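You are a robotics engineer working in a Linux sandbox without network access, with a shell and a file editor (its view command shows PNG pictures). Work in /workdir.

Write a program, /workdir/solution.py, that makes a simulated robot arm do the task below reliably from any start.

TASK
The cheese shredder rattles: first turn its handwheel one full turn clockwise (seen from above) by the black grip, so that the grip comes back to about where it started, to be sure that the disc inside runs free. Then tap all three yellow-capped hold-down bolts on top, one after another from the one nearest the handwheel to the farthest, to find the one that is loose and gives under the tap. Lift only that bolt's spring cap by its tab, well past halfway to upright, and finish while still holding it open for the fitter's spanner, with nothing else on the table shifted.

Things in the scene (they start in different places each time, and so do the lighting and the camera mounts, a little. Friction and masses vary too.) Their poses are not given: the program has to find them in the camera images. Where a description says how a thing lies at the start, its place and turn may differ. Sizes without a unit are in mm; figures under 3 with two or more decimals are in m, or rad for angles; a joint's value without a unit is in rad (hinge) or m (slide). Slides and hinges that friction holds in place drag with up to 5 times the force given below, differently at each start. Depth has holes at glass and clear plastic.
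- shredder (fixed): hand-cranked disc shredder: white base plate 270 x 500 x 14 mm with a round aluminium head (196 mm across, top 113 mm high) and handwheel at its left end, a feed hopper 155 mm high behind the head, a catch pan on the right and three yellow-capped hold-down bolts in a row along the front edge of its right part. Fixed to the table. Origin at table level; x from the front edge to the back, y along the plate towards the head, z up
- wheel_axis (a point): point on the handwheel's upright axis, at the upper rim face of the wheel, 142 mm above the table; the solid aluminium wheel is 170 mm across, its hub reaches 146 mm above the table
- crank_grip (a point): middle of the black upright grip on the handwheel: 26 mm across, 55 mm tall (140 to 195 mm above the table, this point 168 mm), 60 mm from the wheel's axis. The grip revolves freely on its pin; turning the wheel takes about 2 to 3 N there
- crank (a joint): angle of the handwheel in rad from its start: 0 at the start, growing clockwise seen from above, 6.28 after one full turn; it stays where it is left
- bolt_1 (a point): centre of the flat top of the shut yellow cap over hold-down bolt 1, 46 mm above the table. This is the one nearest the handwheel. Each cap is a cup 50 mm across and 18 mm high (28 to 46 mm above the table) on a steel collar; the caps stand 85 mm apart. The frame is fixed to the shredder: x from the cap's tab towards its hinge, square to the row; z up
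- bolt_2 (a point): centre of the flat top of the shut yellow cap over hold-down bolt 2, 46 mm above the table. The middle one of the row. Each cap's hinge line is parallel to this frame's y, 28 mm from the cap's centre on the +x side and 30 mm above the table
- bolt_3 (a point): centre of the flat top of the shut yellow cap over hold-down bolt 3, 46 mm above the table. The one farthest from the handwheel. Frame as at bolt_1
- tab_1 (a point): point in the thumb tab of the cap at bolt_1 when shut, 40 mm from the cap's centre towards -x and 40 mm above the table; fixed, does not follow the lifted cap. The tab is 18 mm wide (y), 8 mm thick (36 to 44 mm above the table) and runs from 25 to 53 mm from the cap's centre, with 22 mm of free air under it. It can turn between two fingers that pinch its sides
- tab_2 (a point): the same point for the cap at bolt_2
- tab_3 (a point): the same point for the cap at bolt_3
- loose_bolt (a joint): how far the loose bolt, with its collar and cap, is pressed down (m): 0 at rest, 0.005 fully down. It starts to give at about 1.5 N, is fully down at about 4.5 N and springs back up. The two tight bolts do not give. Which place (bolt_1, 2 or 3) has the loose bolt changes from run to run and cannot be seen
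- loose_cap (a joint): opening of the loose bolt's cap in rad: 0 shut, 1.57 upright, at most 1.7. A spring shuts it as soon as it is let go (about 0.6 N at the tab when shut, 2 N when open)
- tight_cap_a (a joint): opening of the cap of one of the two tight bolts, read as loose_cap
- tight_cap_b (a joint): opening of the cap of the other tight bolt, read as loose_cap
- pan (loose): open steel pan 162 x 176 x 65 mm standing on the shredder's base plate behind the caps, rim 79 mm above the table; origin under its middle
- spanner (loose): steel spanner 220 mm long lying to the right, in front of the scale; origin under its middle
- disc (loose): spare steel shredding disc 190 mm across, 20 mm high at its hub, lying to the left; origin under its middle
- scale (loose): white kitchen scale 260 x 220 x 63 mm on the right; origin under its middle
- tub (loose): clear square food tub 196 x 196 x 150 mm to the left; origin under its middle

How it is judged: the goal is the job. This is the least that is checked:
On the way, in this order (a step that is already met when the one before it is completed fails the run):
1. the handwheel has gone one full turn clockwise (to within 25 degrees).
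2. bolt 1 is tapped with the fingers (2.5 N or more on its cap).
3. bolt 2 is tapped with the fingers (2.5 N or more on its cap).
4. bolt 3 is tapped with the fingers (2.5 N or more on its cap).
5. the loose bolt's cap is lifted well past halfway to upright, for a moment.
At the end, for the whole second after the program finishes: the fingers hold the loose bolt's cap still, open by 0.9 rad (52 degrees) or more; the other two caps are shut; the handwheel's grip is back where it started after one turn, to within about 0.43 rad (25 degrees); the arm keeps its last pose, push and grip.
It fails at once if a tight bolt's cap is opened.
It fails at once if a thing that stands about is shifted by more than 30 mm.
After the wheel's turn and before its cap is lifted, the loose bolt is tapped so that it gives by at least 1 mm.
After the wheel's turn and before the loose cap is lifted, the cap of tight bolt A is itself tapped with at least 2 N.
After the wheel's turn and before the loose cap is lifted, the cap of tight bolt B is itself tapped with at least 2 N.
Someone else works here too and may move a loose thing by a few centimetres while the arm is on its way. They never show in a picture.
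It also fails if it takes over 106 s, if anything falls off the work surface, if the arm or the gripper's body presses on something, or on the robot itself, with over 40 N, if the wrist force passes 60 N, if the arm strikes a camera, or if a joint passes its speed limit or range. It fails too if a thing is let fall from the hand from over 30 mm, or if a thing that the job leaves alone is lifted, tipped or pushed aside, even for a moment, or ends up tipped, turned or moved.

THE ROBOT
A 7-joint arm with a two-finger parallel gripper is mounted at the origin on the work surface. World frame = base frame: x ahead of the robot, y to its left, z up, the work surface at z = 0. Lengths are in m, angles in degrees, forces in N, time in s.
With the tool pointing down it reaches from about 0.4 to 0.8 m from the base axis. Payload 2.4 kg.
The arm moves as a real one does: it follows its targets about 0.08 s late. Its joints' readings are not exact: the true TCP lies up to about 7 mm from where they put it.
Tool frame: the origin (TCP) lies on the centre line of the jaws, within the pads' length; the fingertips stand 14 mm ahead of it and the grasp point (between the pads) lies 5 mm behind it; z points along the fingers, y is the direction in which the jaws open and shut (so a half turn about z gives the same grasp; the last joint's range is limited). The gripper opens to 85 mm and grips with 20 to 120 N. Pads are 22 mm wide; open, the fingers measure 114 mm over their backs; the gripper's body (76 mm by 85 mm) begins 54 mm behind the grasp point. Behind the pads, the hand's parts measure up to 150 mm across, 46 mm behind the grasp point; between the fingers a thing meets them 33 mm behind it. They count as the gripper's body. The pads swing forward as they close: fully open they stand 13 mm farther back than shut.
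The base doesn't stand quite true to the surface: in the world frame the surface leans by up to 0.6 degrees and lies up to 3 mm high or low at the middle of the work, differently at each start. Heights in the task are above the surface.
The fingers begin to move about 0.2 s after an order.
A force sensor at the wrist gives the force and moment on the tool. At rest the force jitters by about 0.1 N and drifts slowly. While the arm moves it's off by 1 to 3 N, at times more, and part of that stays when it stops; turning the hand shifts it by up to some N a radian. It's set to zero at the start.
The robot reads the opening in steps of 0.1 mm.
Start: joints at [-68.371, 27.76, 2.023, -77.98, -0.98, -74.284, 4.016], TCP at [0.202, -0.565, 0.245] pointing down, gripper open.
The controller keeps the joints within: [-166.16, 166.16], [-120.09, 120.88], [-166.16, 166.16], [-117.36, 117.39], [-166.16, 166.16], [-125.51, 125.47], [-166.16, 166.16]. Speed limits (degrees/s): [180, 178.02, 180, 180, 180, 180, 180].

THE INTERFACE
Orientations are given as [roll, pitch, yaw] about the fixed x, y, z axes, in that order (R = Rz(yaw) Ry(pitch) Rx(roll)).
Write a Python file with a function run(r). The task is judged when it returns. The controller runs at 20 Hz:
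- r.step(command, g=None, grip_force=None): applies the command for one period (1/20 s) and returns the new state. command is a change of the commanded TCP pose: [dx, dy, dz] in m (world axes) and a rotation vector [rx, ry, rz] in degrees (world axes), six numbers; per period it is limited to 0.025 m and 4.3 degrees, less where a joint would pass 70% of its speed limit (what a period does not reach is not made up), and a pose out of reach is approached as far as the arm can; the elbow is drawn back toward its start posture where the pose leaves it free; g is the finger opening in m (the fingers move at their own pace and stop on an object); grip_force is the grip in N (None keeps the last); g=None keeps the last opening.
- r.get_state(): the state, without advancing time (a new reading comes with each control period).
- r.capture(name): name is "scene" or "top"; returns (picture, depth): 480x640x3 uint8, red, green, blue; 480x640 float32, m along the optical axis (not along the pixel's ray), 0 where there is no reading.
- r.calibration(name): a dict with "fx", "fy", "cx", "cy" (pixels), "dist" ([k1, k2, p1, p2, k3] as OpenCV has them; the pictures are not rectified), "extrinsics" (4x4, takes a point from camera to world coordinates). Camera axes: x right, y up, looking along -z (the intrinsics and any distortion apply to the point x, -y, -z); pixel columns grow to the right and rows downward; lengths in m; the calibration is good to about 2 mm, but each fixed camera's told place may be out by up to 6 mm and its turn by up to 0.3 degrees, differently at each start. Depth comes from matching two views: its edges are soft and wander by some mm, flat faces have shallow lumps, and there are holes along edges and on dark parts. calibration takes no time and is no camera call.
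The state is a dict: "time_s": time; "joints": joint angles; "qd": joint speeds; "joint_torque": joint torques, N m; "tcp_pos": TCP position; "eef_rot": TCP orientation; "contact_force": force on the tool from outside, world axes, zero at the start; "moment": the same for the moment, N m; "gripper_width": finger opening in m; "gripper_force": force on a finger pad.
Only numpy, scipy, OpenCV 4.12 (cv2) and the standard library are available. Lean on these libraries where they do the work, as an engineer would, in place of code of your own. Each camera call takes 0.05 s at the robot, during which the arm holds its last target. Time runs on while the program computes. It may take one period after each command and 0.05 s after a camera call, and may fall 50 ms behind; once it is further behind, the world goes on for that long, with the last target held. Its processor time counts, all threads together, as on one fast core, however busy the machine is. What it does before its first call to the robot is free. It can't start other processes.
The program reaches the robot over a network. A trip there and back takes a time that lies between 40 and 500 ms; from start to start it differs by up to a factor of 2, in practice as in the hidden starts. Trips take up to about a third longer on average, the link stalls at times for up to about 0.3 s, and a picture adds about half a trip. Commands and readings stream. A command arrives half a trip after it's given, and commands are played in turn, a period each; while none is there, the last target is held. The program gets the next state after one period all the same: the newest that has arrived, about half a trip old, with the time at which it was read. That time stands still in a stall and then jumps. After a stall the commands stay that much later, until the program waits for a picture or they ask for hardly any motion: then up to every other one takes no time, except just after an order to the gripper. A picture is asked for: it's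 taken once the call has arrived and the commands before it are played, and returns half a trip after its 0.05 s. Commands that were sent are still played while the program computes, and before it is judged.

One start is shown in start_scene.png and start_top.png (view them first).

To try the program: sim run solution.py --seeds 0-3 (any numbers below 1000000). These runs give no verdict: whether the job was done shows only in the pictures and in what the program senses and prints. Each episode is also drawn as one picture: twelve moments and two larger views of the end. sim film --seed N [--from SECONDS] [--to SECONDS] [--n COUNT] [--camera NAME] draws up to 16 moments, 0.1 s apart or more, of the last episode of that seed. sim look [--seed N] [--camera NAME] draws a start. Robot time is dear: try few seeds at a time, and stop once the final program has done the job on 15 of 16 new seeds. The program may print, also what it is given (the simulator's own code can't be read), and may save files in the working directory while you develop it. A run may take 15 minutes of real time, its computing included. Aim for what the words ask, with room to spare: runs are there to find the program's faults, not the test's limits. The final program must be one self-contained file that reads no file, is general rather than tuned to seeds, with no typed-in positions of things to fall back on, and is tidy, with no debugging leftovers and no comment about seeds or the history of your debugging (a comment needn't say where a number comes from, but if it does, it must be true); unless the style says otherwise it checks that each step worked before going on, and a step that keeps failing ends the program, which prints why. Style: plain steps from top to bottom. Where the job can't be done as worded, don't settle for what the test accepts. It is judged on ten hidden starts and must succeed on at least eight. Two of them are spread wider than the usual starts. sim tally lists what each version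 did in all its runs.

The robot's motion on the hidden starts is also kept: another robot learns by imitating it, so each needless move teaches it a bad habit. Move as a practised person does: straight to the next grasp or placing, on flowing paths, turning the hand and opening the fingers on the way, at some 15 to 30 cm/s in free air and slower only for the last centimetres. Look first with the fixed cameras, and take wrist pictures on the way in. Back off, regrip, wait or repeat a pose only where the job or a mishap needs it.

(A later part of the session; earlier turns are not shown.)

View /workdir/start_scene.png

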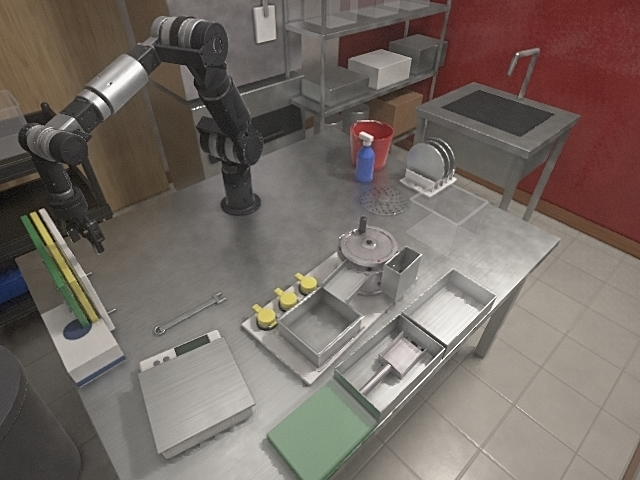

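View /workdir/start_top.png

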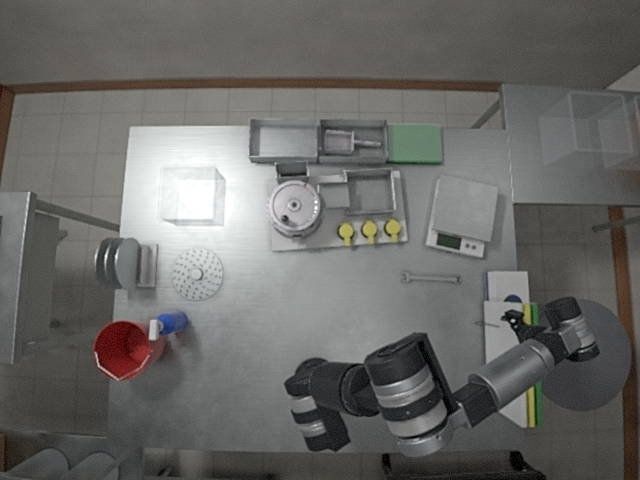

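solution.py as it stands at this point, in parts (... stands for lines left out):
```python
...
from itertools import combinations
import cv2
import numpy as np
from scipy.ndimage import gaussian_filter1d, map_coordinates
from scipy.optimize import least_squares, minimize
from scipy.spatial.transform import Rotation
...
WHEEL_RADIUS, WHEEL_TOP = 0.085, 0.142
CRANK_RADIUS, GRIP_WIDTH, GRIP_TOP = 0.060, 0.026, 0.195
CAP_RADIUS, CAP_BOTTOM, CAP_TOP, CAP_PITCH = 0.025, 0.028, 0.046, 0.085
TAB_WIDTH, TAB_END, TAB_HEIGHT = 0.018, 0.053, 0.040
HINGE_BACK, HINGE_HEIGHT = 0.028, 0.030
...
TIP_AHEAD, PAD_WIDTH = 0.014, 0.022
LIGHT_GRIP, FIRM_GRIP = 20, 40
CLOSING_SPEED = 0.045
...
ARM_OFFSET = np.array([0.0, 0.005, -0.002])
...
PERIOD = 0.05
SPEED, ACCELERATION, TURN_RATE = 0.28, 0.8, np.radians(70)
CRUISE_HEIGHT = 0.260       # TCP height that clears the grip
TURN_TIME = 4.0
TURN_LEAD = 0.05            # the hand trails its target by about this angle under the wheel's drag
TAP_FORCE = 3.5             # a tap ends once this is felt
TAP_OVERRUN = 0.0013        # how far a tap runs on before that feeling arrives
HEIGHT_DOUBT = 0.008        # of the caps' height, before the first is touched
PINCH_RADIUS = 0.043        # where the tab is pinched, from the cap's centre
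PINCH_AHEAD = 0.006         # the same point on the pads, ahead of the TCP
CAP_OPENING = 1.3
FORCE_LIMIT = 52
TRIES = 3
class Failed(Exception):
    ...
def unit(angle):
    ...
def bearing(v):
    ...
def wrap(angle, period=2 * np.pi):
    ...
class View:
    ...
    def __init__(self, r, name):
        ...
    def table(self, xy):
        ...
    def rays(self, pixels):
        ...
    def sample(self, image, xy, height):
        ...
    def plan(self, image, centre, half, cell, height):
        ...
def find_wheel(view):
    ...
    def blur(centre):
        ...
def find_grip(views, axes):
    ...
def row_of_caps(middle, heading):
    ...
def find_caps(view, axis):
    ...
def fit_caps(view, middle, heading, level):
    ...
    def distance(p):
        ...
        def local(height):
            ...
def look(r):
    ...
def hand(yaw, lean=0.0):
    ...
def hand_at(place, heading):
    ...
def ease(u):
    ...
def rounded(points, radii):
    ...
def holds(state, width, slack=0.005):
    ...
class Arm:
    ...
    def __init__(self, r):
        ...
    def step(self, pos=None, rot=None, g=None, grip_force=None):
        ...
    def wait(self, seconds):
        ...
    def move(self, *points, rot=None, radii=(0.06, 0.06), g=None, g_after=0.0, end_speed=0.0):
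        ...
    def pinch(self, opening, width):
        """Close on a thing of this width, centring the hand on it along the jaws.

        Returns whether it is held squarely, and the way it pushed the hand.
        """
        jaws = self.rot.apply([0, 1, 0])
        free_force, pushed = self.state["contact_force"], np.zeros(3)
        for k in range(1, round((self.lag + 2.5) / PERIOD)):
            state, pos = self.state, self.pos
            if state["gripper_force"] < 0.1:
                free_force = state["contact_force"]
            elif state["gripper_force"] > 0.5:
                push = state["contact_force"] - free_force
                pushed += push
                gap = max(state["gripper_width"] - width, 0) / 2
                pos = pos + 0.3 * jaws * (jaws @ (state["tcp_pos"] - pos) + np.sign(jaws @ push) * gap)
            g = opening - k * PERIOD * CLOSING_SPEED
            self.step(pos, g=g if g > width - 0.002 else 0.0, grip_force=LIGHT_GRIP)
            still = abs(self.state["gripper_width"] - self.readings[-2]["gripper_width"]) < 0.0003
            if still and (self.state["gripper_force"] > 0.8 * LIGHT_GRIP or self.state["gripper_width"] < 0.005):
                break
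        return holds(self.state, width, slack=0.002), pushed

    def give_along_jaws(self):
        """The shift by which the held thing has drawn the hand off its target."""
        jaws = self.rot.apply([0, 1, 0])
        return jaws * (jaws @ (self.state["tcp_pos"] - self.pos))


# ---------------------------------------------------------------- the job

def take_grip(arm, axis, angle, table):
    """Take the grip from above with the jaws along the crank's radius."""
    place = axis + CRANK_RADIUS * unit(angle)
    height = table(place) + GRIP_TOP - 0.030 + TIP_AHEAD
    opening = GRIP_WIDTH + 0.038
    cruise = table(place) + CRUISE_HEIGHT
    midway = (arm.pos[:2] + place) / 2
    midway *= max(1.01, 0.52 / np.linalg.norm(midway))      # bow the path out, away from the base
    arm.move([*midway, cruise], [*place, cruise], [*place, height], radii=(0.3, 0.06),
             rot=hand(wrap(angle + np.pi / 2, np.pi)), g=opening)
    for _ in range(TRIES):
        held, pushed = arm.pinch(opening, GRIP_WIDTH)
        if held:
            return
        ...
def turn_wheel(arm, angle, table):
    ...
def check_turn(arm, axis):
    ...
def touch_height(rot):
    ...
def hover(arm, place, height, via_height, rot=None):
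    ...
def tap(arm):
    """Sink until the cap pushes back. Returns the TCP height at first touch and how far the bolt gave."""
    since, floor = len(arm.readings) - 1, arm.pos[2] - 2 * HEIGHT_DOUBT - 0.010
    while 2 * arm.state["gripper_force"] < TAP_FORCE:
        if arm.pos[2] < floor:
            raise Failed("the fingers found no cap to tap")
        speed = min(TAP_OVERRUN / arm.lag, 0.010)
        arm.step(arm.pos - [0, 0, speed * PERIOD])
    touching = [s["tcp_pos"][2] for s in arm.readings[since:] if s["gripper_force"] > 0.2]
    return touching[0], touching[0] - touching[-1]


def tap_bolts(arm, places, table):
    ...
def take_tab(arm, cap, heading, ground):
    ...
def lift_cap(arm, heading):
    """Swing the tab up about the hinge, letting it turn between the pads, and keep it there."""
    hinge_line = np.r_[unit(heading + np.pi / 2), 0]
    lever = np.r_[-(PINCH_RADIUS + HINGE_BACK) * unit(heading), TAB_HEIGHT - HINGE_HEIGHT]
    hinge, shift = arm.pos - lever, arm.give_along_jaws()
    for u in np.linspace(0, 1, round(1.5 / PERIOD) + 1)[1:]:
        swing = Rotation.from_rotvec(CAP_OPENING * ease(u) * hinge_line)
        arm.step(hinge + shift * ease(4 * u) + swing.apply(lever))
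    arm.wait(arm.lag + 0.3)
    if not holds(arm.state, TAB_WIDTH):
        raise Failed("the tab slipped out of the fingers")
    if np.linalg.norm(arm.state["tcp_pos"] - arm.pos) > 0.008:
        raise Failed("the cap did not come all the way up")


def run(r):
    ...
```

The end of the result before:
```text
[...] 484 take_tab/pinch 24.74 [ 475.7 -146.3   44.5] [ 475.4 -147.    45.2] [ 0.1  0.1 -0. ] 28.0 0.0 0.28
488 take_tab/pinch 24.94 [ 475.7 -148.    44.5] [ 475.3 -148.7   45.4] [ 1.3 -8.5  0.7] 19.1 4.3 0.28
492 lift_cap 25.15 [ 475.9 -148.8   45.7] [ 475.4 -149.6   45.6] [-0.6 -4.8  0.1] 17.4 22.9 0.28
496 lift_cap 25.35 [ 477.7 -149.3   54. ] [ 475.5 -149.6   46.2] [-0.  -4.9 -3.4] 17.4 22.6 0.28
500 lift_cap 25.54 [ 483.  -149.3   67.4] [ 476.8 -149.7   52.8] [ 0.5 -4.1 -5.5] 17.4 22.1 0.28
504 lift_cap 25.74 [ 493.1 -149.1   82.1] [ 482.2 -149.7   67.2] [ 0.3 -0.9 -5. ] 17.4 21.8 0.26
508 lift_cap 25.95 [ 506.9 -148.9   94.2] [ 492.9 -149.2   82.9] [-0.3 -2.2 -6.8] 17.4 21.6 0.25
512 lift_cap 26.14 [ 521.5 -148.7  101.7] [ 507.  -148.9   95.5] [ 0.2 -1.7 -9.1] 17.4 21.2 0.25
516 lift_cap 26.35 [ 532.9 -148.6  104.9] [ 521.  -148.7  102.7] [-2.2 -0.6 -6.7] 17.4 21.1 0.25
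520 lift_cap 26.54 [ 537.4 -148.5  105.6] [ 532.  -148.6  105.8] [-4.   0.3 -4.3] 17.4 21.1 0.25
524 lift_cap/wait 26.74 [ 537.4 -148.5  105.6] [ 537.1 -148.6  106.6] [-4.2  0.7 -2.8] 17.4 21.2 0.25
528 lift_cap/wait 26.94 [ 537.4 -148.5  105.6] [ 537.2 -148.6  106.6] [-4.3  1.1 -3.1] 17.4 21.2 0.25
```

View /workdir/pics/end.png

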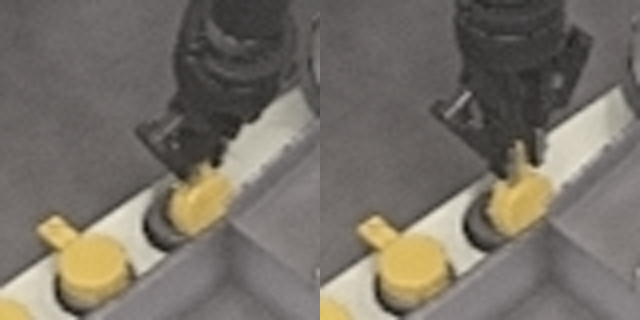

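```bash
cd /workdir; python3 - <<'E'
s=open('solution.py').read()
def rep(a,b):
    global s
    assert s.count(a)==1,a
    s=s.replace(a,b)
a=s.index('        jaws = self.rot.apply([0, 1, 0])\n        free_force'); b=s.index('    def give_along_jaws')
s=s[:a]+'''        jaws = self.rot.apply([0, 1, 0])
        free_force, pushed = None, np.zeros(3)      # late readings count only once they show free, open fingers
        for k in range(1, round((self.lag + 2.5) / PERIOD)):
            state, pos = self.state, self.pos
            gap = state["gripper_width"] - width
            if state["gripper_force"] < 0.1 and gap > 0:
                free_force = state["contact_force"]
            elif free_force is not None:
                if state["gripper_force"] > 0.5:
                    push = state["contact_force"] - free_force
                    pushed += push
                    off = jaws @ (state["tcp_pos"] - pos) + np.sign(jaws @ push) * max(gap, 0) / 2
                    pos = pos + 0.3 * off * jaws
                still = abs(state["gripper_width"] - self.readings[-2]["gripper_width"]) < 0.0003
                if still and (state["gripper_force"] > 0.8 * LIGHT_GRIP or state["gripper_width"] < 0.005):
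                    break
            g = opening - k * PERIOD * CLOSING_SPEED
            self.step(pos, g=g if g > width - 0.002 else 0.0, grip_force=LIGHT_GRIP)
        return holds(self.state, width, slack=0.002), pushed

'''+s[b:]
rep('''    since, floor = len(arm.readings) - 1, arm.pos[2] - 2 * HEIGHT_DOUBT - 0.010
    while 2 * arm.state["gripper_force"] < TAP_FORCE:
''','''    def press(state):
        """The force on both fingertips; a late reading from the cap before does not count."""
        return 2 * state["gripper_force"] * (np.linalg.norm(state["tcp_pos"][:2] - arm.pos[:2]) < CAP_RADIUS)

    since, floor = len(arm.readings) - 1, arm.pos[2] - 2 * HEIGHT_DOUBT - 0.010
    while press(arm.state) < TAP_FORCE:
''')
rep('if s["gripper_force"] > 0.2]','if press(s) > 0.4]')
rep('''    arm.wait(arm.lag + 0.3)
    if not holds(arm.state, TAB_WIDTH):
        raise Failed("the tab slipped out of the fingers")
    if np.linalg.norm(arm.state["tcp_pos"] - arm.pos) > 0.008:
        raise Failed("the cap did not come all the way up")
''','''    arm.wait(arm.lag + 0.2)
    for _ in range(round(1.5 / PERIOD)):
        if not holds(arm.state, TAB_WIDTH):
            raise Failed("the tab slipped out of the fingers")
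        if np.linalg.norm(arm.state["tcp_pos"] - arm.pos) < 0.006:
            return
        arm.step()
    raise Failed("the cap did not come all the way up")
''')
open('solution.py','w').write(s)
E
sed -n '1,36p;175,500p' solution.py; sim run solution.py --seeds 100-103
```

```text
"""Turn the shredder's handwheel once, tap the three bolts, hold the loose one's cap open."""
from itertools import combinations

import cv2
import numpy as np
from scipy.ndimage import gaussian_filter1d, map_coordinates
from scipy.optimize import least_squares, minimize
from scipy.spatial.transform import Rotation

# The shredder (m, heights above the table).
WHEEL_RADIUS, WHEEL_TOP = 0.085, 0.142
CRANK_RADIUS, GRIP_WIDTH, GRIP_TOP = 0.060, 0.026, 0.195
CAP_RADIUS, CAP_BOTTOM, CAP_TOP, CAP_PITCH = 0.025, 0.028, 0.046, 0.085
TAB_WIDTH, TAB_END, TAB_HEIGHT = 0.018, 0.053, 0.040
HINGE_BACK, HINGE_HEIGHT = 0.028, 0.030

# The hand (m, N).
TIP_AHEAD, PAD_WIDTH = 0.014, 0.022
LIGHT_GRIP, FIRM_GRIP = 20, 40
CLOSING_SPEED = 0.045
# Hand-eye calibration: this arm's readings at a thing, less the cameras' place for it, on average.
ARM_OFFSET = np.array([0.0, 0.005, -0.002])

# How the job is done (m, rad, s, N).
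PERIOD = 0.05
SPEED, ACCELERATION, TURN_RATE = 0.28, 0.8, np.radians(70)
CRUISE_HEIGHT = 0.260       # TCP height that clears the grip
TURN_TIME = 4.0
TURN_LEAD = 0.05            # the hand trails its target by about this angle under the wheel's drag
TAP_FORCE = 3.5             # a tap ends once this is felt
TAP_OVERRUN = 0.0013        # how far a tap runs on before that feeling arrives
HEIGHT_DOUBT = 0.008        # of the caps' height, before the first is touched
PINCH_RADIUS = 0.043        # where the tab is pinched, from the cap's centre
PINCH_AHEAD = 0.006         # the same point on the pads, ahead of the TCP
CAP_OPENING = 1.3
FORCE_LIMIT = 52
    """Refine the row's middle and heading on the yellow outlines."""
    yellow, xy = view.plan(view.yellow, middle, 0.15, 0.001, CAP_TOP)
    mask = yellow > np.median(yellow[yellow > level]) / 2
    outlines, _ = cv2.findContours(mask.astype(np.uint8), cv2.RETR_EXTERNAL, cv2.CHAIN_APPROX_NONE)
    outlines = [o[::2, 0] for o in outlines if cv2.contourArea(o) > 600]
    if not outlines:
        raise Failed("the caps' outlines are not in the picture")
    j, i = np.concatenate(outlines).T
    edge = xy[i, j]
    # On the map, a thing lower than the caps' tops appears shifted towards the camera.
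    lean = (view.eye[:2] - edge) / (view.eye[2] - view.table(edge) - CAP_TOP)[:, None]

    def distance(p):
        frame = np.c_[unit(p[2]), unit(p[2] + np.pi / 2)]

        def local(height):
            q = (edge - lean * (CAP_TOP - height) - p[:2]) @ frame
            q[:, 1] -= CAP_PITCH * np.clip(np.round(q[:, 1] / CAP_PITCH), -1, 1)
            return q

        cup = [np.linalg.norm(local(h), axis=1) - CAP_RADIUS for h in np.linspace(CAP_BOTTOM, CAP_TOP, 4)]
        tab = [(abs(local(h) + [TAB_END / 2, 0]) - [TAB_END / 2, TAB_WIDTH / 2]).max(1)
               for h in (TAB_HEIGHT - 0.004, TAB_HEIGHT + 0.004)]
        return np.min(cup + tab, axis=0) - p[3]

    fit = least_squares(distance, [*middle, heading, 0], loss="soft_l1", f_scale=0.001, x_scale=[1, 1, 10, 1])
    fit = least_squares(distance, fit.x, loss="cauchy", f_scale=0.001, x_scale=[1, 1, 10, 1])
    return fit.x[:2], fit.x[2]


def look(r):
    """Wheel axis, grip angle, caps (from the axis), their heading, and the table's height function."""
    for attempt in range(TRIES):
        top, scene = views = View(r, "top"), View(r, "scene")
        try:
            axes = [find_wheel(view) for view in views]
            if np.linalg.norm(axes[0] - axes[1]) > 0.025:
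                raise Failed("the cameras disagree about the handwheel")
            grip_angle = find_grip(views, axes)
            middle, heading = find_caps(top, axes[0])
        except Failed:
            if attempt == TRIES - 1:
                raise
            continue
        caps = row_of_caps(middle, heading) - axes[0]
        axis = np.mean(axes, 0) + ARM_OFFSET[:2]
        return axis, grip_angle, caps, heading, lambda xy: (top.table(xy) + scene.table(xy)) / 2 + ARM_OFFSET[2]


# ---------------------------------------------------------------- moving

def hand(yaw, lean=0.0):
    """The hand pointing down; lean tips its wrist forward, about the jaws' direction."""
    return Rotation.from_euler("xyz", [np.pi, lean, yaw])


def hand_at(place, heading):
    """The hand square to the caps. Near the base it leans, or the elbow would run out of bend."""
    return hand(heading, np.clip((0.465 - np.linalg.norm(place)) / 0.3, 0, 0.3))


def ease(u):
    u = np.clip(u, 0, 1)
    return u * u * (3 - 2 * u)


def rounded(points, radii):
    """A dense path along the points with its corners rounded off."""
    u = np.linspace(0, 1, 60, endpoint=False)[:, None]
    path, start = [], points[0]
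    for before, corner, after, radius in zip(points, points[1:], points[2:], radii):
        a, b = (corner + (p - corner) * min(0.48, radius / np.linalg.norm(p - corner)) for p in (before, after))
        path += [start + u * (a - start), (1 - u) ** 2 * a + 2 * u * (1 - u) * corner + u ** 2 * b]
        start = b
    return np.vstack(path + [start + u * (points[-1] - start), points[-1]])


def holds(state, width, slack=0.005):
    return abs(state["gripper_width"] - width) < slack and state["gripper_force"] > LIGHT_GRIP / 3


class Arm:
    """Keeps the commanded pose, the readings so far, and how late they come."""

    def __init__(self, r):
        self.r = r
        self.state = r.get_state()
        self.pos = np.array(self.state["tcp_pos"], float)
        self.rot = Rotation.from_euler("xyz", self.state["eef_rot"], degrees=True)
        self.sent, self.readings = [self.pos], [self.state]
        self.lag = 0.6

    def step(self, pos=None, rot=None, g=None, grip_force=None):
        pos = self.pos if pos is None else np.array(pos, float)
        rot = self.rot if rot is None else rot
        command = np.r_[pos - self.pos, (rot * self.rot.inv()).as_rotvec(degrees=True)]
        self.state = self.r.step(command, g=g, grip_force=grip_force)
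        self.pos, self.rot = pos, rot
        self.sent.append(pos)
        if self.state["time_s"] > self.readings[-1]["time_s"]:
            seen, earlier = self.state["tcp_pos"], self.readings[-1]["tcp_pos"]
            if np.linalg.norm(seen - earlier) > 0.003:
                behind = np.linalg.norm(np.array(self.sent[:-30:-1]) - seen, axis=1).argmin()
                self.lag += 0.3 * ((behind + 1) * PERIOD - self.lag)
            self.readings.append(self.state)
        if np.linalg.norm(self.state["contact_force"]) > FORCE_LIMIT:
            raise Failed("the hand presses on something too hard")

    def wait(self, seconds):
        for _ in range(round(seconds / PERIOD)):
            self.step()

    def move(self, *points, rot=None, radii=(0.06, 0.06), g=None, g_after=0.0, end_speed=0.0):
        """Flow through the points, turning the hand to rot and, g_after metres on, setting the fingers to g."""
        path = rounded(np.array([self.pos, *points], float), radii)
        steps = np.linalg.norm(np.diff(path, axis=0), axis=1)
        s = np.r_[0, np.cumsum(steps)]
        start = self.rot
        turn = np.zeros(3) if rot is None else (rot * start.inv()).as_rotvec()
        turned = ease(s / (0.9 * s[-1]))

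        bend = np.linalg.norm(np.gradient(np.gradient(path, s, axis=0), s, axis=0), axis=1)
        twist = np.linalg.norm(turn) * np.gradient(turned, s)
        limit = np.minimum(np.sqrt(ACCELERATION / (bend + 1e-9)), TURN_RATE / (twist + 1e-9))
        limit = np.minimum(limit, np.minimum(SPEED, 0.03 + 4 * (s[-1] - s)))
        limit[0], limit[-1] = 0.02, end_speed
        speed = np.sqrt((limit ** 2 + 2 * ACCELERATION * abs(s[:, None] - s)).min(1))
        time = np.r_[0, np.cumsum(2 * steps / (speed[1:] + speed[:-1]))]

        for t in np.linspace(0, time[-1], int(time[-1] / PERIOD) + 2)[1:]:
            self.step([np.interp(t, time, column) for column in path.T],
                      Rotation.from_rotvec(turn * np.interp(t, time, turned)) * start,
                      g=g if np.interp(t, time, s) >= g_after else None)

    def pinch(self, opening, width):
        """Close on a thing of this width, centring the hand on it along the jaws.

        Returns whether it is held squarely, and the way it pushed the hand.
        """
        jaws = self.rot.apply([0, 1, 0])
        free_force, pushed = None, np.zeros(3)      # late readings count only once they show free, open fingers
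        for k in range(1, round((self.lag + 2.5) / PERIOD)):
            state, pos = self.state, self.pos
            gap = state["gripper_width"] - width
            if state["gripper_force"] < 0.1 and gap > 0:
                free_force = state["contact_force"]
            elif free_force is not None:
                if state["gripper_force"] > 0.5:
                    push = state["contact_force"] - free_force
                    pushed += push
                    off = jaws @ (state["tcp_pos"] - pos) + np.sign(jaws @ push) * max(gap, 0) / 2
                    pos = pos + 0.3 * off * jaws
                still = abs(state["gripper_width"] - self.readings[-2]["gripper_width"]) < 0.0003
                if still and (state["gripper_force"] > 0.8 * LIGHT_GRIP or state["gripper_width"] < 0.005):
                    break
            g = opening - k * PERIOD * CLOSING_SPEED
            self.step(pos, g=g if g > width - 0.002 else 0.0, grip_force=LIGHT_GRIP)
        return holds(self.state, width, slack=0.002), pushed

    def give_along_jaws(self):
        """The shift by which the held thing has drawn the hand off its target."""
        jaws = self.rot.apply([0, 1, 0])
        return jaws * (jaws @ (self.state["tcp_pos"] - self.pos))


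# ---------------------------------------------------------------- the job

def take_grip(arm, axis, angle, table):
    """Take the grip from above with the jaws along the crank's radius."""
    place = axis + CRANK_RADIUS * unit(angle)
    height = table(place) + GRIP_TOP - 0.030 + TIP_AHEAD
    opening = GRIP_WIDTH + 0.038
    cruise = table(place) + CRUISE_HEIGHT
    midway = (arm.pos[:2] + place) / 2
    midway *= max(1.01, 0.52 / np.linalg.norm(midway))      # bow the path out, away from the base
    arm.move([*midway, cruise], [*place, cruise], [*place, height], radii=(0.3, 0.06),
             rot=hand(wrap(angle + np.pi / 2, np.pi)), g=opening)
    for _ in range(TRIES):
        held, pushed = arm.pinch(opening, GRIP_WIDTH)
        if held:
            return
        # Caught at the pads' edge, the grip pushes the hand away from itself.
        along_pads = unit(angle + np.pi / 2)
        towards_grip = -np.copysign(1, pushed[:2] @ along_pads) * along_pads
        arm.step(g=opening)
        arm.wait(0.7)
        arm.move(arm.pos + np.r_[0.5 * PAD_WIDTH * towards_grip, 0])
    raise Failed("the fingers did not get hold of the grip")


def turn_wheel(arm, angle, table):
    """Lead the grip once round and let go. Returns the wheel's axis as the arm feels it."""
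    start, shift = arm.pos, arm.give_along_jaws()[:2]
    centre = start[:2] - CRANK_RADIUS * unit(angle)
    guess = felt = centre + shift
    first = len(arm.readings) - 1
    count = round(TURN_TIME / PERIOD)
    ramp = np.minimum(np.arange(1, count + 1), np.arange(count, 0, -1))
    pace = np.minimum(ramp, 0.5 / PERIOD)
    for swept in (2 * np.pi + TURN_LEAD) * np.cumsum(pace) / pace.sum():
        # The grip forces the hand onto the true circle, so the hand's track shows its centre.
        track = np.array([s["tcp_pos"][:2] for s in arm.readings[first:]]) - felt
        radii = np.linalg.norm(track, axis=1)
        felt = felt + np.linalg.lstsq(np.r_[track / radii[:, None], 0.3 * np.eye(2)],
                                      np.r_[radii - CRANK_RADIUS, 0.3 * (guess - felt)], rcond=None)[0]
        centre = centre + 0.25 * (felt - centre)
        place = centre + CRANK_RADIUS * unit(bearing(start[:2] + shift - centre) - swept)
        arm.step([*place, start[2] + table(place) - table(start[:2])], grip_force=FIRM_GRIP)
        if not holds(arm.state, GRIP_WIDTH):
            raise Failed("the grip slipped out of the fingers")
    held = arm.readings[first:]
    arm.step(g=GRIP_WIDTH + 0.030)
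    arm.wait(0.3)

    # The wheel's drag acts at the grip, so its moment tells how far off centre the grip sat in the pads.
    force = np.array([s["contact_force"] for s in held])
    moment = np.array([s["moment"][2] for s in held])
    lever = np.linalg.lstsq(np.c_[force[:, 1], -force[:, 0], np.ones(len(held))], moment, rcond=None)[0][:2]
    along_pads = unit(angle + np.pi / 2)
    off_centre = along_pads * np.clip(lever @ along_pads, -0.015, 0.015)
    return felt + off_centre


def check_turn(arm, axis):
    """The hand must have gone round once while it held the grip firmly."""
    track = np.array([s["tcp_pos"][:2] for s in arm.readings
                      if holds(s, GRIP_WIDTH) and s["gripper_force"] > 0.8 * FIRM_GRIP])
    bearings = np.unwrap(bearing((track - axis).T))
    turned = np.degrees(bearings[0] - bearings[-1])
    print(f"handwheel turned by {turned:.0f} degrees")
    if abs(turned - 360) > 25:
        raise Failed("the handwheel did not make one full turn")


def touch_height(rot):
    """TCP height above the table at which the fingertips of a hand so turned touch a cap."""
    return CAP_TOP + abs(rot.as_matrix()[2]) @ [PAD_WIDTH / 2, 0, TIP_AHEAD]


def hover(arm, place, height, via_height, rot=None):
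    """Bring the shut fingers over to a place, arriving slowly at this height."""
    arm.move([*arm.pos[:2], via_height], [*place, via_height], [*place, height],
             rot=rot, g=0.002, g_after=0.04, end_speed=0.005)


def tap(arm):
    """Sink until the cap pushes back. Returns the TCP height at first touch and how far the bolt gave."""
    def press(state):
        """The force on both fingertips; a late reading from the cap before does not count."""
        return 2 * state["gripper_force"] * (np.linalg.norm(state["tcp_pos"][:2] - arm.pos[:2]) < CAP_RADIUS)

    since, floor = len(arm.readings) - 1, arm.pos[2] - 2 * HEIGHT_DOUBT - 0.010
    while press(arm.state) < TAP_FORCE:
        if arm.pos[2] < floor:
            raise Failed("the fingers found no cap to tap")
        speed = min(TAP_OVERRUN / arm.lag, 0.010)
        arm.step(arm.pos - [0, 0, speed * PERIOD])
    touching = [s["tcp_pos"][2] for s in arm.readings[since:] if press(s) > 0.4]
    return touching[0], touching[0] - touching[-1]


def tap_bolts(arm, places, table):
    """From above bolt 1, tap all three. Returns the loose one's index and the table's felt height under it."""
    tops, gives = [], []
    for k, place in enumerate(places):
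        if k > 0:
            expected = tops[-1] + table(place) - table(places[k - 1])
            hover(arm, place, expected + 0.0015, expected + 0.022)
        top, give = tap(arm)
        print(f"bolt {k + 1} gives {give * 1000:.1f} mm")
        tops.append(top)
        gives.append(give)
    soft = np.flatnonzero(np.array(gives) > 0.0012)
    if len(soft) != 1:
        raise Failed("the taps did not single out one loose bolt")
    return soft[0], tops[soft[0]] - touch_height(arm.rot)


def take_tab(arm, cap, heading, ground):
    """Pinch the sides of this cap's tab."""
    place = cap - PINCH_RADIUS * unit(heading)
    rot = hand_at(place, heading)
    target = np.r_[place, ground + TAB_HEIGHT] - rot.apply([0, 0, PINCH_AHEAD])
    opening = TAB_WIDTH + 0.024
    over = target[2] + 0.038
    arm.move([*arm.pos[:2], over], [*target[:2], over], target, rot=rot, g=opening)
    for _ in range(TRIES):
        held, _ = arm.pinch(opening, TAB_WIDTH)
        if held:
            return
        # Too wide means the pads are on the cup, too narrow that they are off the tab's end.
        inward = -0.005 if arm.state["gripper_width"] > TAB_WIDTH else 0.007
        arm.step(g=opening)
        arm.wait(0.6)
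        arm.move(arm.pos + np.r_[inward * unit(heading), 0])
    raise Failed("the fingers did not get hold of the tab")


def lift_cap(arm, heading):
    """Swing the tab up about the hinge, letting it turn between the pads, and keep it there."""
    hinge_line = np.r_[unit(heading + np.pi / 2), 0]
    lever = np.r_[-(PINCH_RADIUS + HINGE_BACK) * unit(heading), TAB_HEIGHT - HINGE_HEIGHT]
    hinge, shift = arm.pos - lever, arm.give_along_jaws()
    for u in np.linspace(0, 1, round(1.5 / PERIOD) + 1)[1:]:
        swing = Rotation.from_rotvec(CAP_OPENING * ease(u) * hinge_line)
        arm.step(hinge + shift * ease(4 * u) + swing.apply(lever))
    arm.wait(arm.lag + 0.2)
    for _ in range(round(1.5 / PERIOD)):
        if not holds(arm.state, TAB_WIDTH):
            raise Failed("the tab slipped out of the fingers")
        if np.linalg.norm(arm.state["tcp_pos"] - arm.pos) < 0.006:
            return
        arm.step()
    raise Failed("the cap did not come all the way up")


def run(r):
    try:
        axis, grip_angle, caps, heading, table = look(r)
        arm = Arm(r)

        take_grip(arm, axis, grip_angle, table)
        axis = turn_wheel(arm, grip_angle, table)
        caps = axis + caps

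        places = caps - 0.004 * unit(heading)       # a little forward, away from the pan
seed 100: ran (26.01 s, 0.19 s of it while the program computed)
  peaks (forces smoothed over 0.04 s; joint_speed as a share of its limit): {'wrist_N': 14.5, 'joint_speed': 0.2}
  printed:
    handwheel turned by 360 degrees
    bolt 1 gives 0.1 mm
    bolt 2 gives 0.1 mm
    bolt 3 gives 3.3 mm
    bolt 3 is the loose one; its cap is held open
seed 101: ran (27.42 s, 0.19 s of it while the program computed)
  peaks (forces smoothed over 0.04 s; joint_speed as a share of its limit): {'wrist_N': 18.26, 'joint_speed': 0.2}
  printed:
    handwheel turned by 360 degrees
    bolt 1 gives 0.1 mm
    bolt 2 gives 0.0 mm
    bolt 3 gives 3.3 mm
    bolt 3 is the loose one; its cap is held open
seed 102: ran (29.23 s, 0.17 s of it while the program computed)
  peaks (forces smoothed over 0.04 s; joint_speed as a share of its limit): {'wrist_N': 15.12, 'joint_speed': 0.44}
  printed:
    handwheel turned by 357 degrees
    bolt 1 gives 0.2 mm
    bolt 2 gives 0.1 mm
    bolt 3 gives 3.4 mm
    bolt 3 is the loose one; its cap is held open
seed 103: ran (25.75 s, 0.2 s of it while the program computed)
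  peaks (forces smoothed over 0.04 s; joint_speed as a share of its limit): {'wrist_N': 16.21, 'joint_speed': 0.31}
  printed:
    handwheel turned by 359 degrees
    bolt 1 gives 0.1 mm
    bolt 2 gives 0.1 mm
    bolt 3 gives 3.4 mm
    bolt 3 is the loose one; its cap is held open
seed 100 drawn, picture: /workdir/pics/film_31_100.png
seed 101 drawn, picture: /workdir/pics/film_31_101.png
seed 102 drawn, picture: /workdir/pics/film_31_102.png
seed 103 drawn, picture: /workdir/pics/film_31_103.png
4 run
```

```bash
cd /workdir; for s in 104-109 110-115; do sim run solution.py --seeds $s | grep -v -e drawn -e printed | sed 's/peaks.*{//; s/bolt . gives//' | tr -s ' \n' ' ' | sed 's/seed /\nseed /g'; done; echo; sim tally | tail -4
python3 - <<'E'
import cv2,glob,numpy as np
T=[]
for s in range(100,116):
    im=cv2.imread(glob.glob(f'pics/film_*_{s}.png')[0]); t=cv2.resize(im[835:1045,770:1010],None,fx=1.8,fy=1.8,interpolation=cv2.INTER_CUBIC); cv2.putText(t,str(s),(5,25),0,.8,(0,0,255),2); T.append(t)
cv2.imwrite('pics/final.png',np.vstack([np.hstack(T[i:i+4]) for i in range(0,16,4)]))
E
```

View /workdir/pics/final.png

```text

seed 104: ran (26.02 s, 0.18 s of it while the program computed) 'wrist_N': 21.28, 'joint_speed': 0.25} handwheel turned by 359 degrees 3.5 mm 0.1 mm 0.1 mm bolt 1 is the loose one; its cap is held open 
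seed 105: ran (29.71 s, 0.18 s of it while the program computed) 'wrist_N': 32.5, 'joint_speed': 0.45} handwheel turned by 361 degrees 3.5 mm 0.0 mm 0.1 mm bolt 1 is the loose one; its cap is held open 
seed 106: ran (24.64 s, 0.18 s of it while the program computed) 'wrist_N': 19.62, 'joint_speed': 0.29} handwheel turned by 360 degrees 0.0 mm 3.4 mm 0.1 mm bolt 2 is the loose one; its cap is held open 
seed 107: ran (27.83 s, 0.18 s of it while the program computed) 'wrist_N': 32.18, 'joint_speed': 0.31} handwheel turned by 357 degrees 3.4 mm 0.2 mm 0.2 mm bolt 1 is the loose one; its cap is held open 
seed 108: ran (28.7 s, 0.12 s of it while the program computed) 'wrist_N': 23.81, 'joint_speed': 0.21} handwheel turned by 361 degrees 0.2 mm 3.5 mm 0.1 mm bolt 2 is the loose one; its cap is held open 
seed 109: ran (28.48 s, 0.12 s of it while the program computed) 'wrist_N': 13.48, 'joint_speed': 0.48} handwheel turned by 359 degrees 0.1 mm 0.1 mm 3.4 mm bolt 3 is the loose one; its cap is held open 6 run 
seed 110: ran (25.34 s, 0.19 s of it while the program computed) 'wrist_N': 18.61, 'joint_speed': 0.23} handwheel turned by 361 degrees 0.0 mm 0.0 mm 3.4 mm bolt 3 is the loose one; its cap is held open 
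seed 111: ran (27.27 s, 0.2 s of it while the program computed) 'wrist_N': 17.15, 'joint_speed': 0.51} handwheel turned by 363 degrees 0.1 mm 3.6 mm 0.1 mm bolt 2 is the loose one; its cap is held open 
seed 112: ran (27.37 s, 0.13 s of it while the program computed) 'wrist_N': 19.27, 'joint_speed': 0.21} handwheel turned by 360 degrees 0.1 mm 0.1 mm 3.4 mm bolt 3 is the loose one; its cap is held open 
seed 113: ran (25.11 s, 0.2 s of it while the program computed) 'wrist_N': 16.93, 'joint_speed': 0.32} handwheel turned by 360 degrees 0.1 mm 3.5 mm 0.1 mm bolt 2 is the loose one; its cap is held open 
seed 114: ran (24.8 s, 0.12 s of it while the program computed) 'wrist_N': 17.21, 'joint_speed': 0.48} handwheel turned by 356 degrees 3.3 mm 0.2 mm 0.1 mm bolt 1 is the loose one; its cap is held open 
seed 115: ran (25.37 s, 0.14 s of it while the program computed) 'wrist_N': 15.59, 'joint_speed': 0.21} handwheel turned by 364 degrees 3.6 mm 0.1 mm 0.1 mm bolt 1 is the loose one; its cap is held open 6 run 
version 8, f3.py: 1 runs, on seeds 14; peak wrist force 16 N, highest fall 0 mm, largest shift of a thing to be left alone 0 mm
version 9, f1.py: 1 runs, on seeds 14; peak wrist force 11 N, highest fall 0 mm, largest shift of a thing to be left alone 0 mm
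version 10, f2.py: 1 runs, on seeds 14; peak wrist force 16 N, highest fall 0 mm, largest shift of a thing to be left alone 0 mm
version 11, solution.py as it stands: 16 runs, on seeds 100-115; peak wrist force 32 N, highest fall 0 mm, largest shift of a thing to be left alone 0 mm
```

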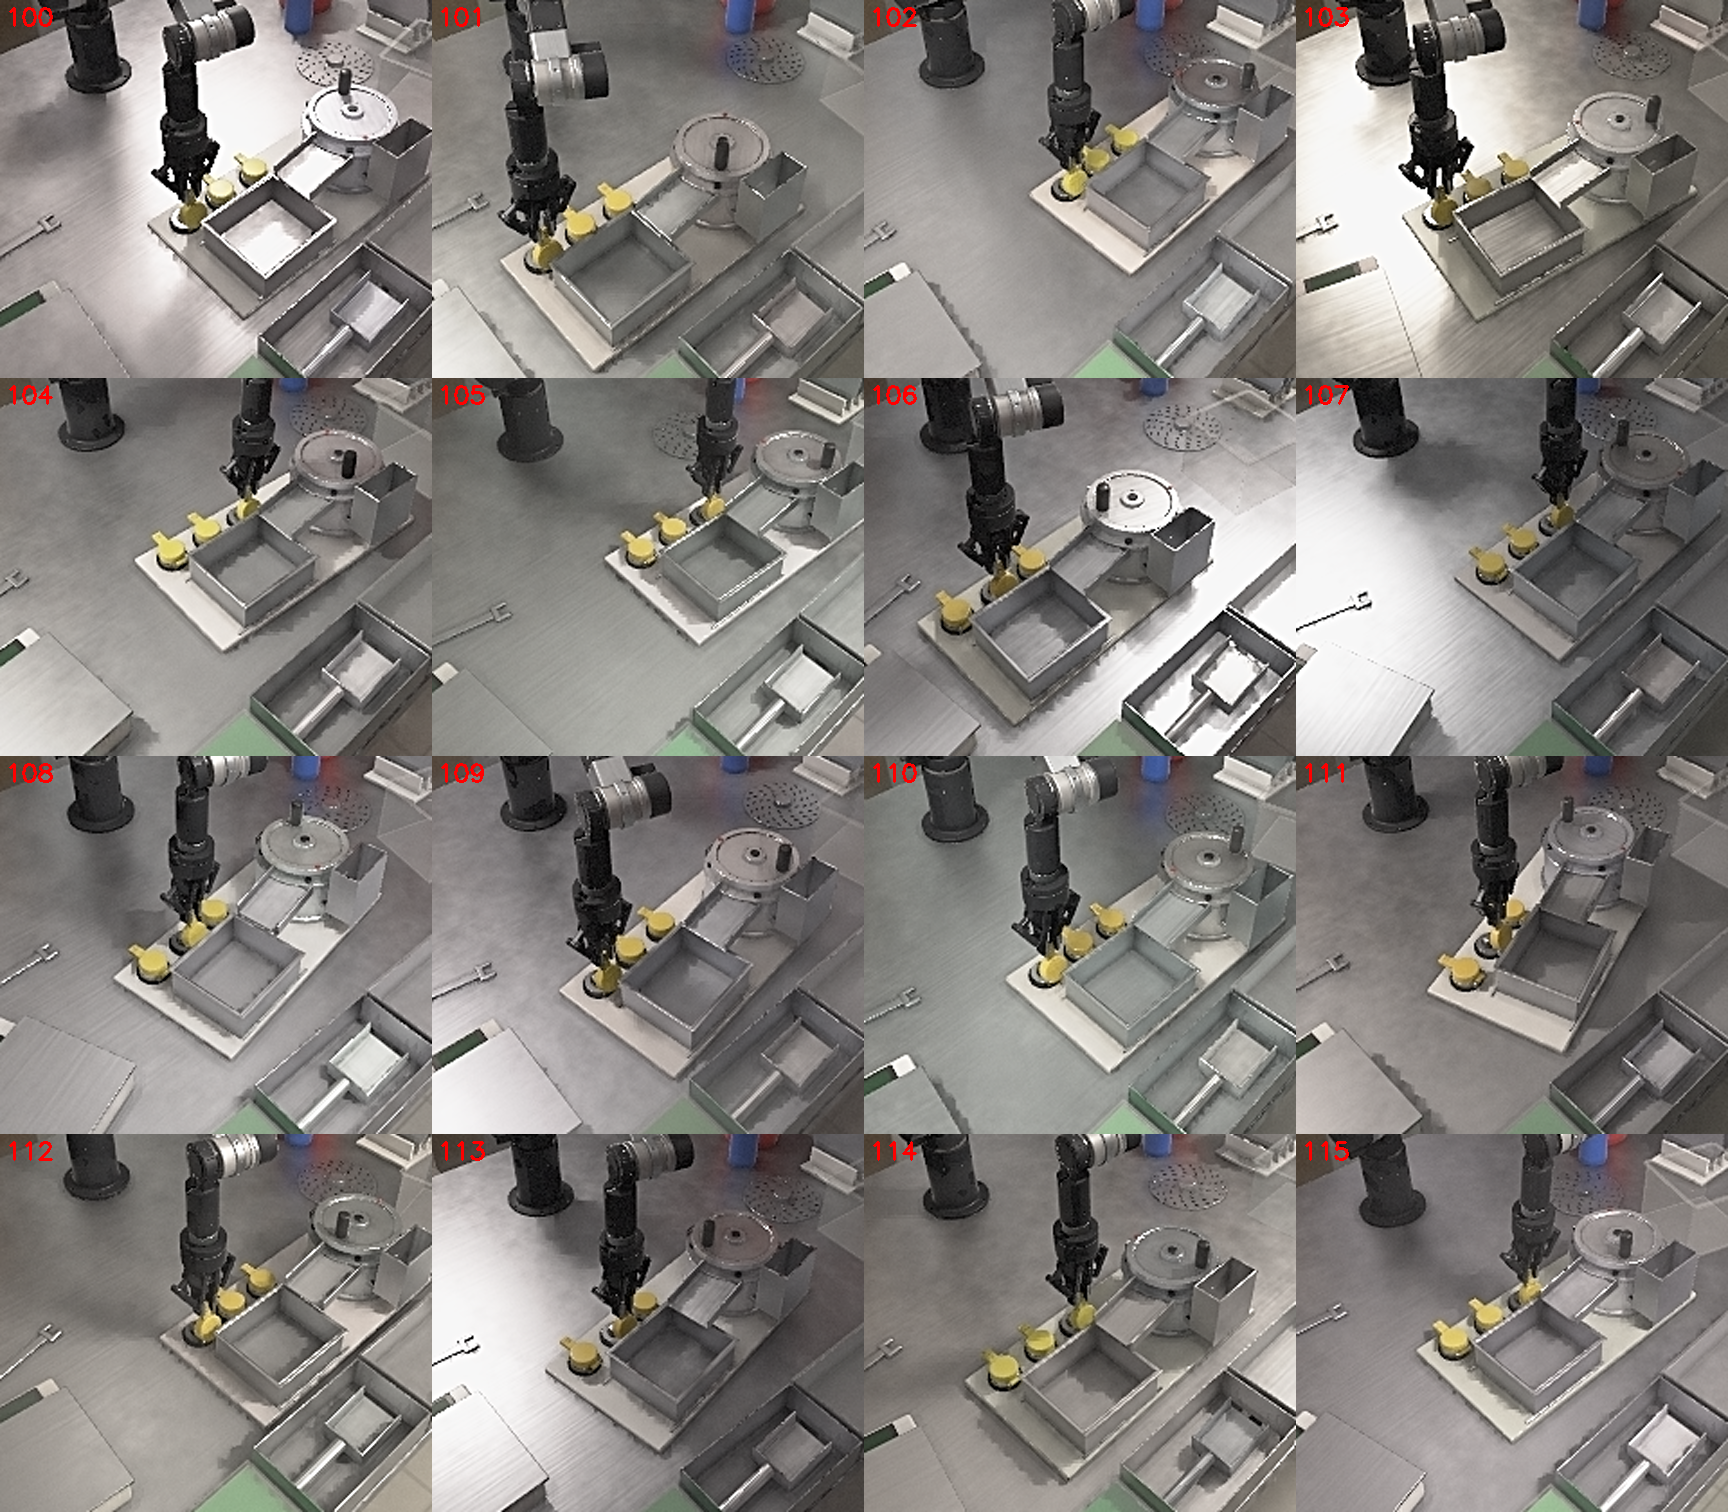

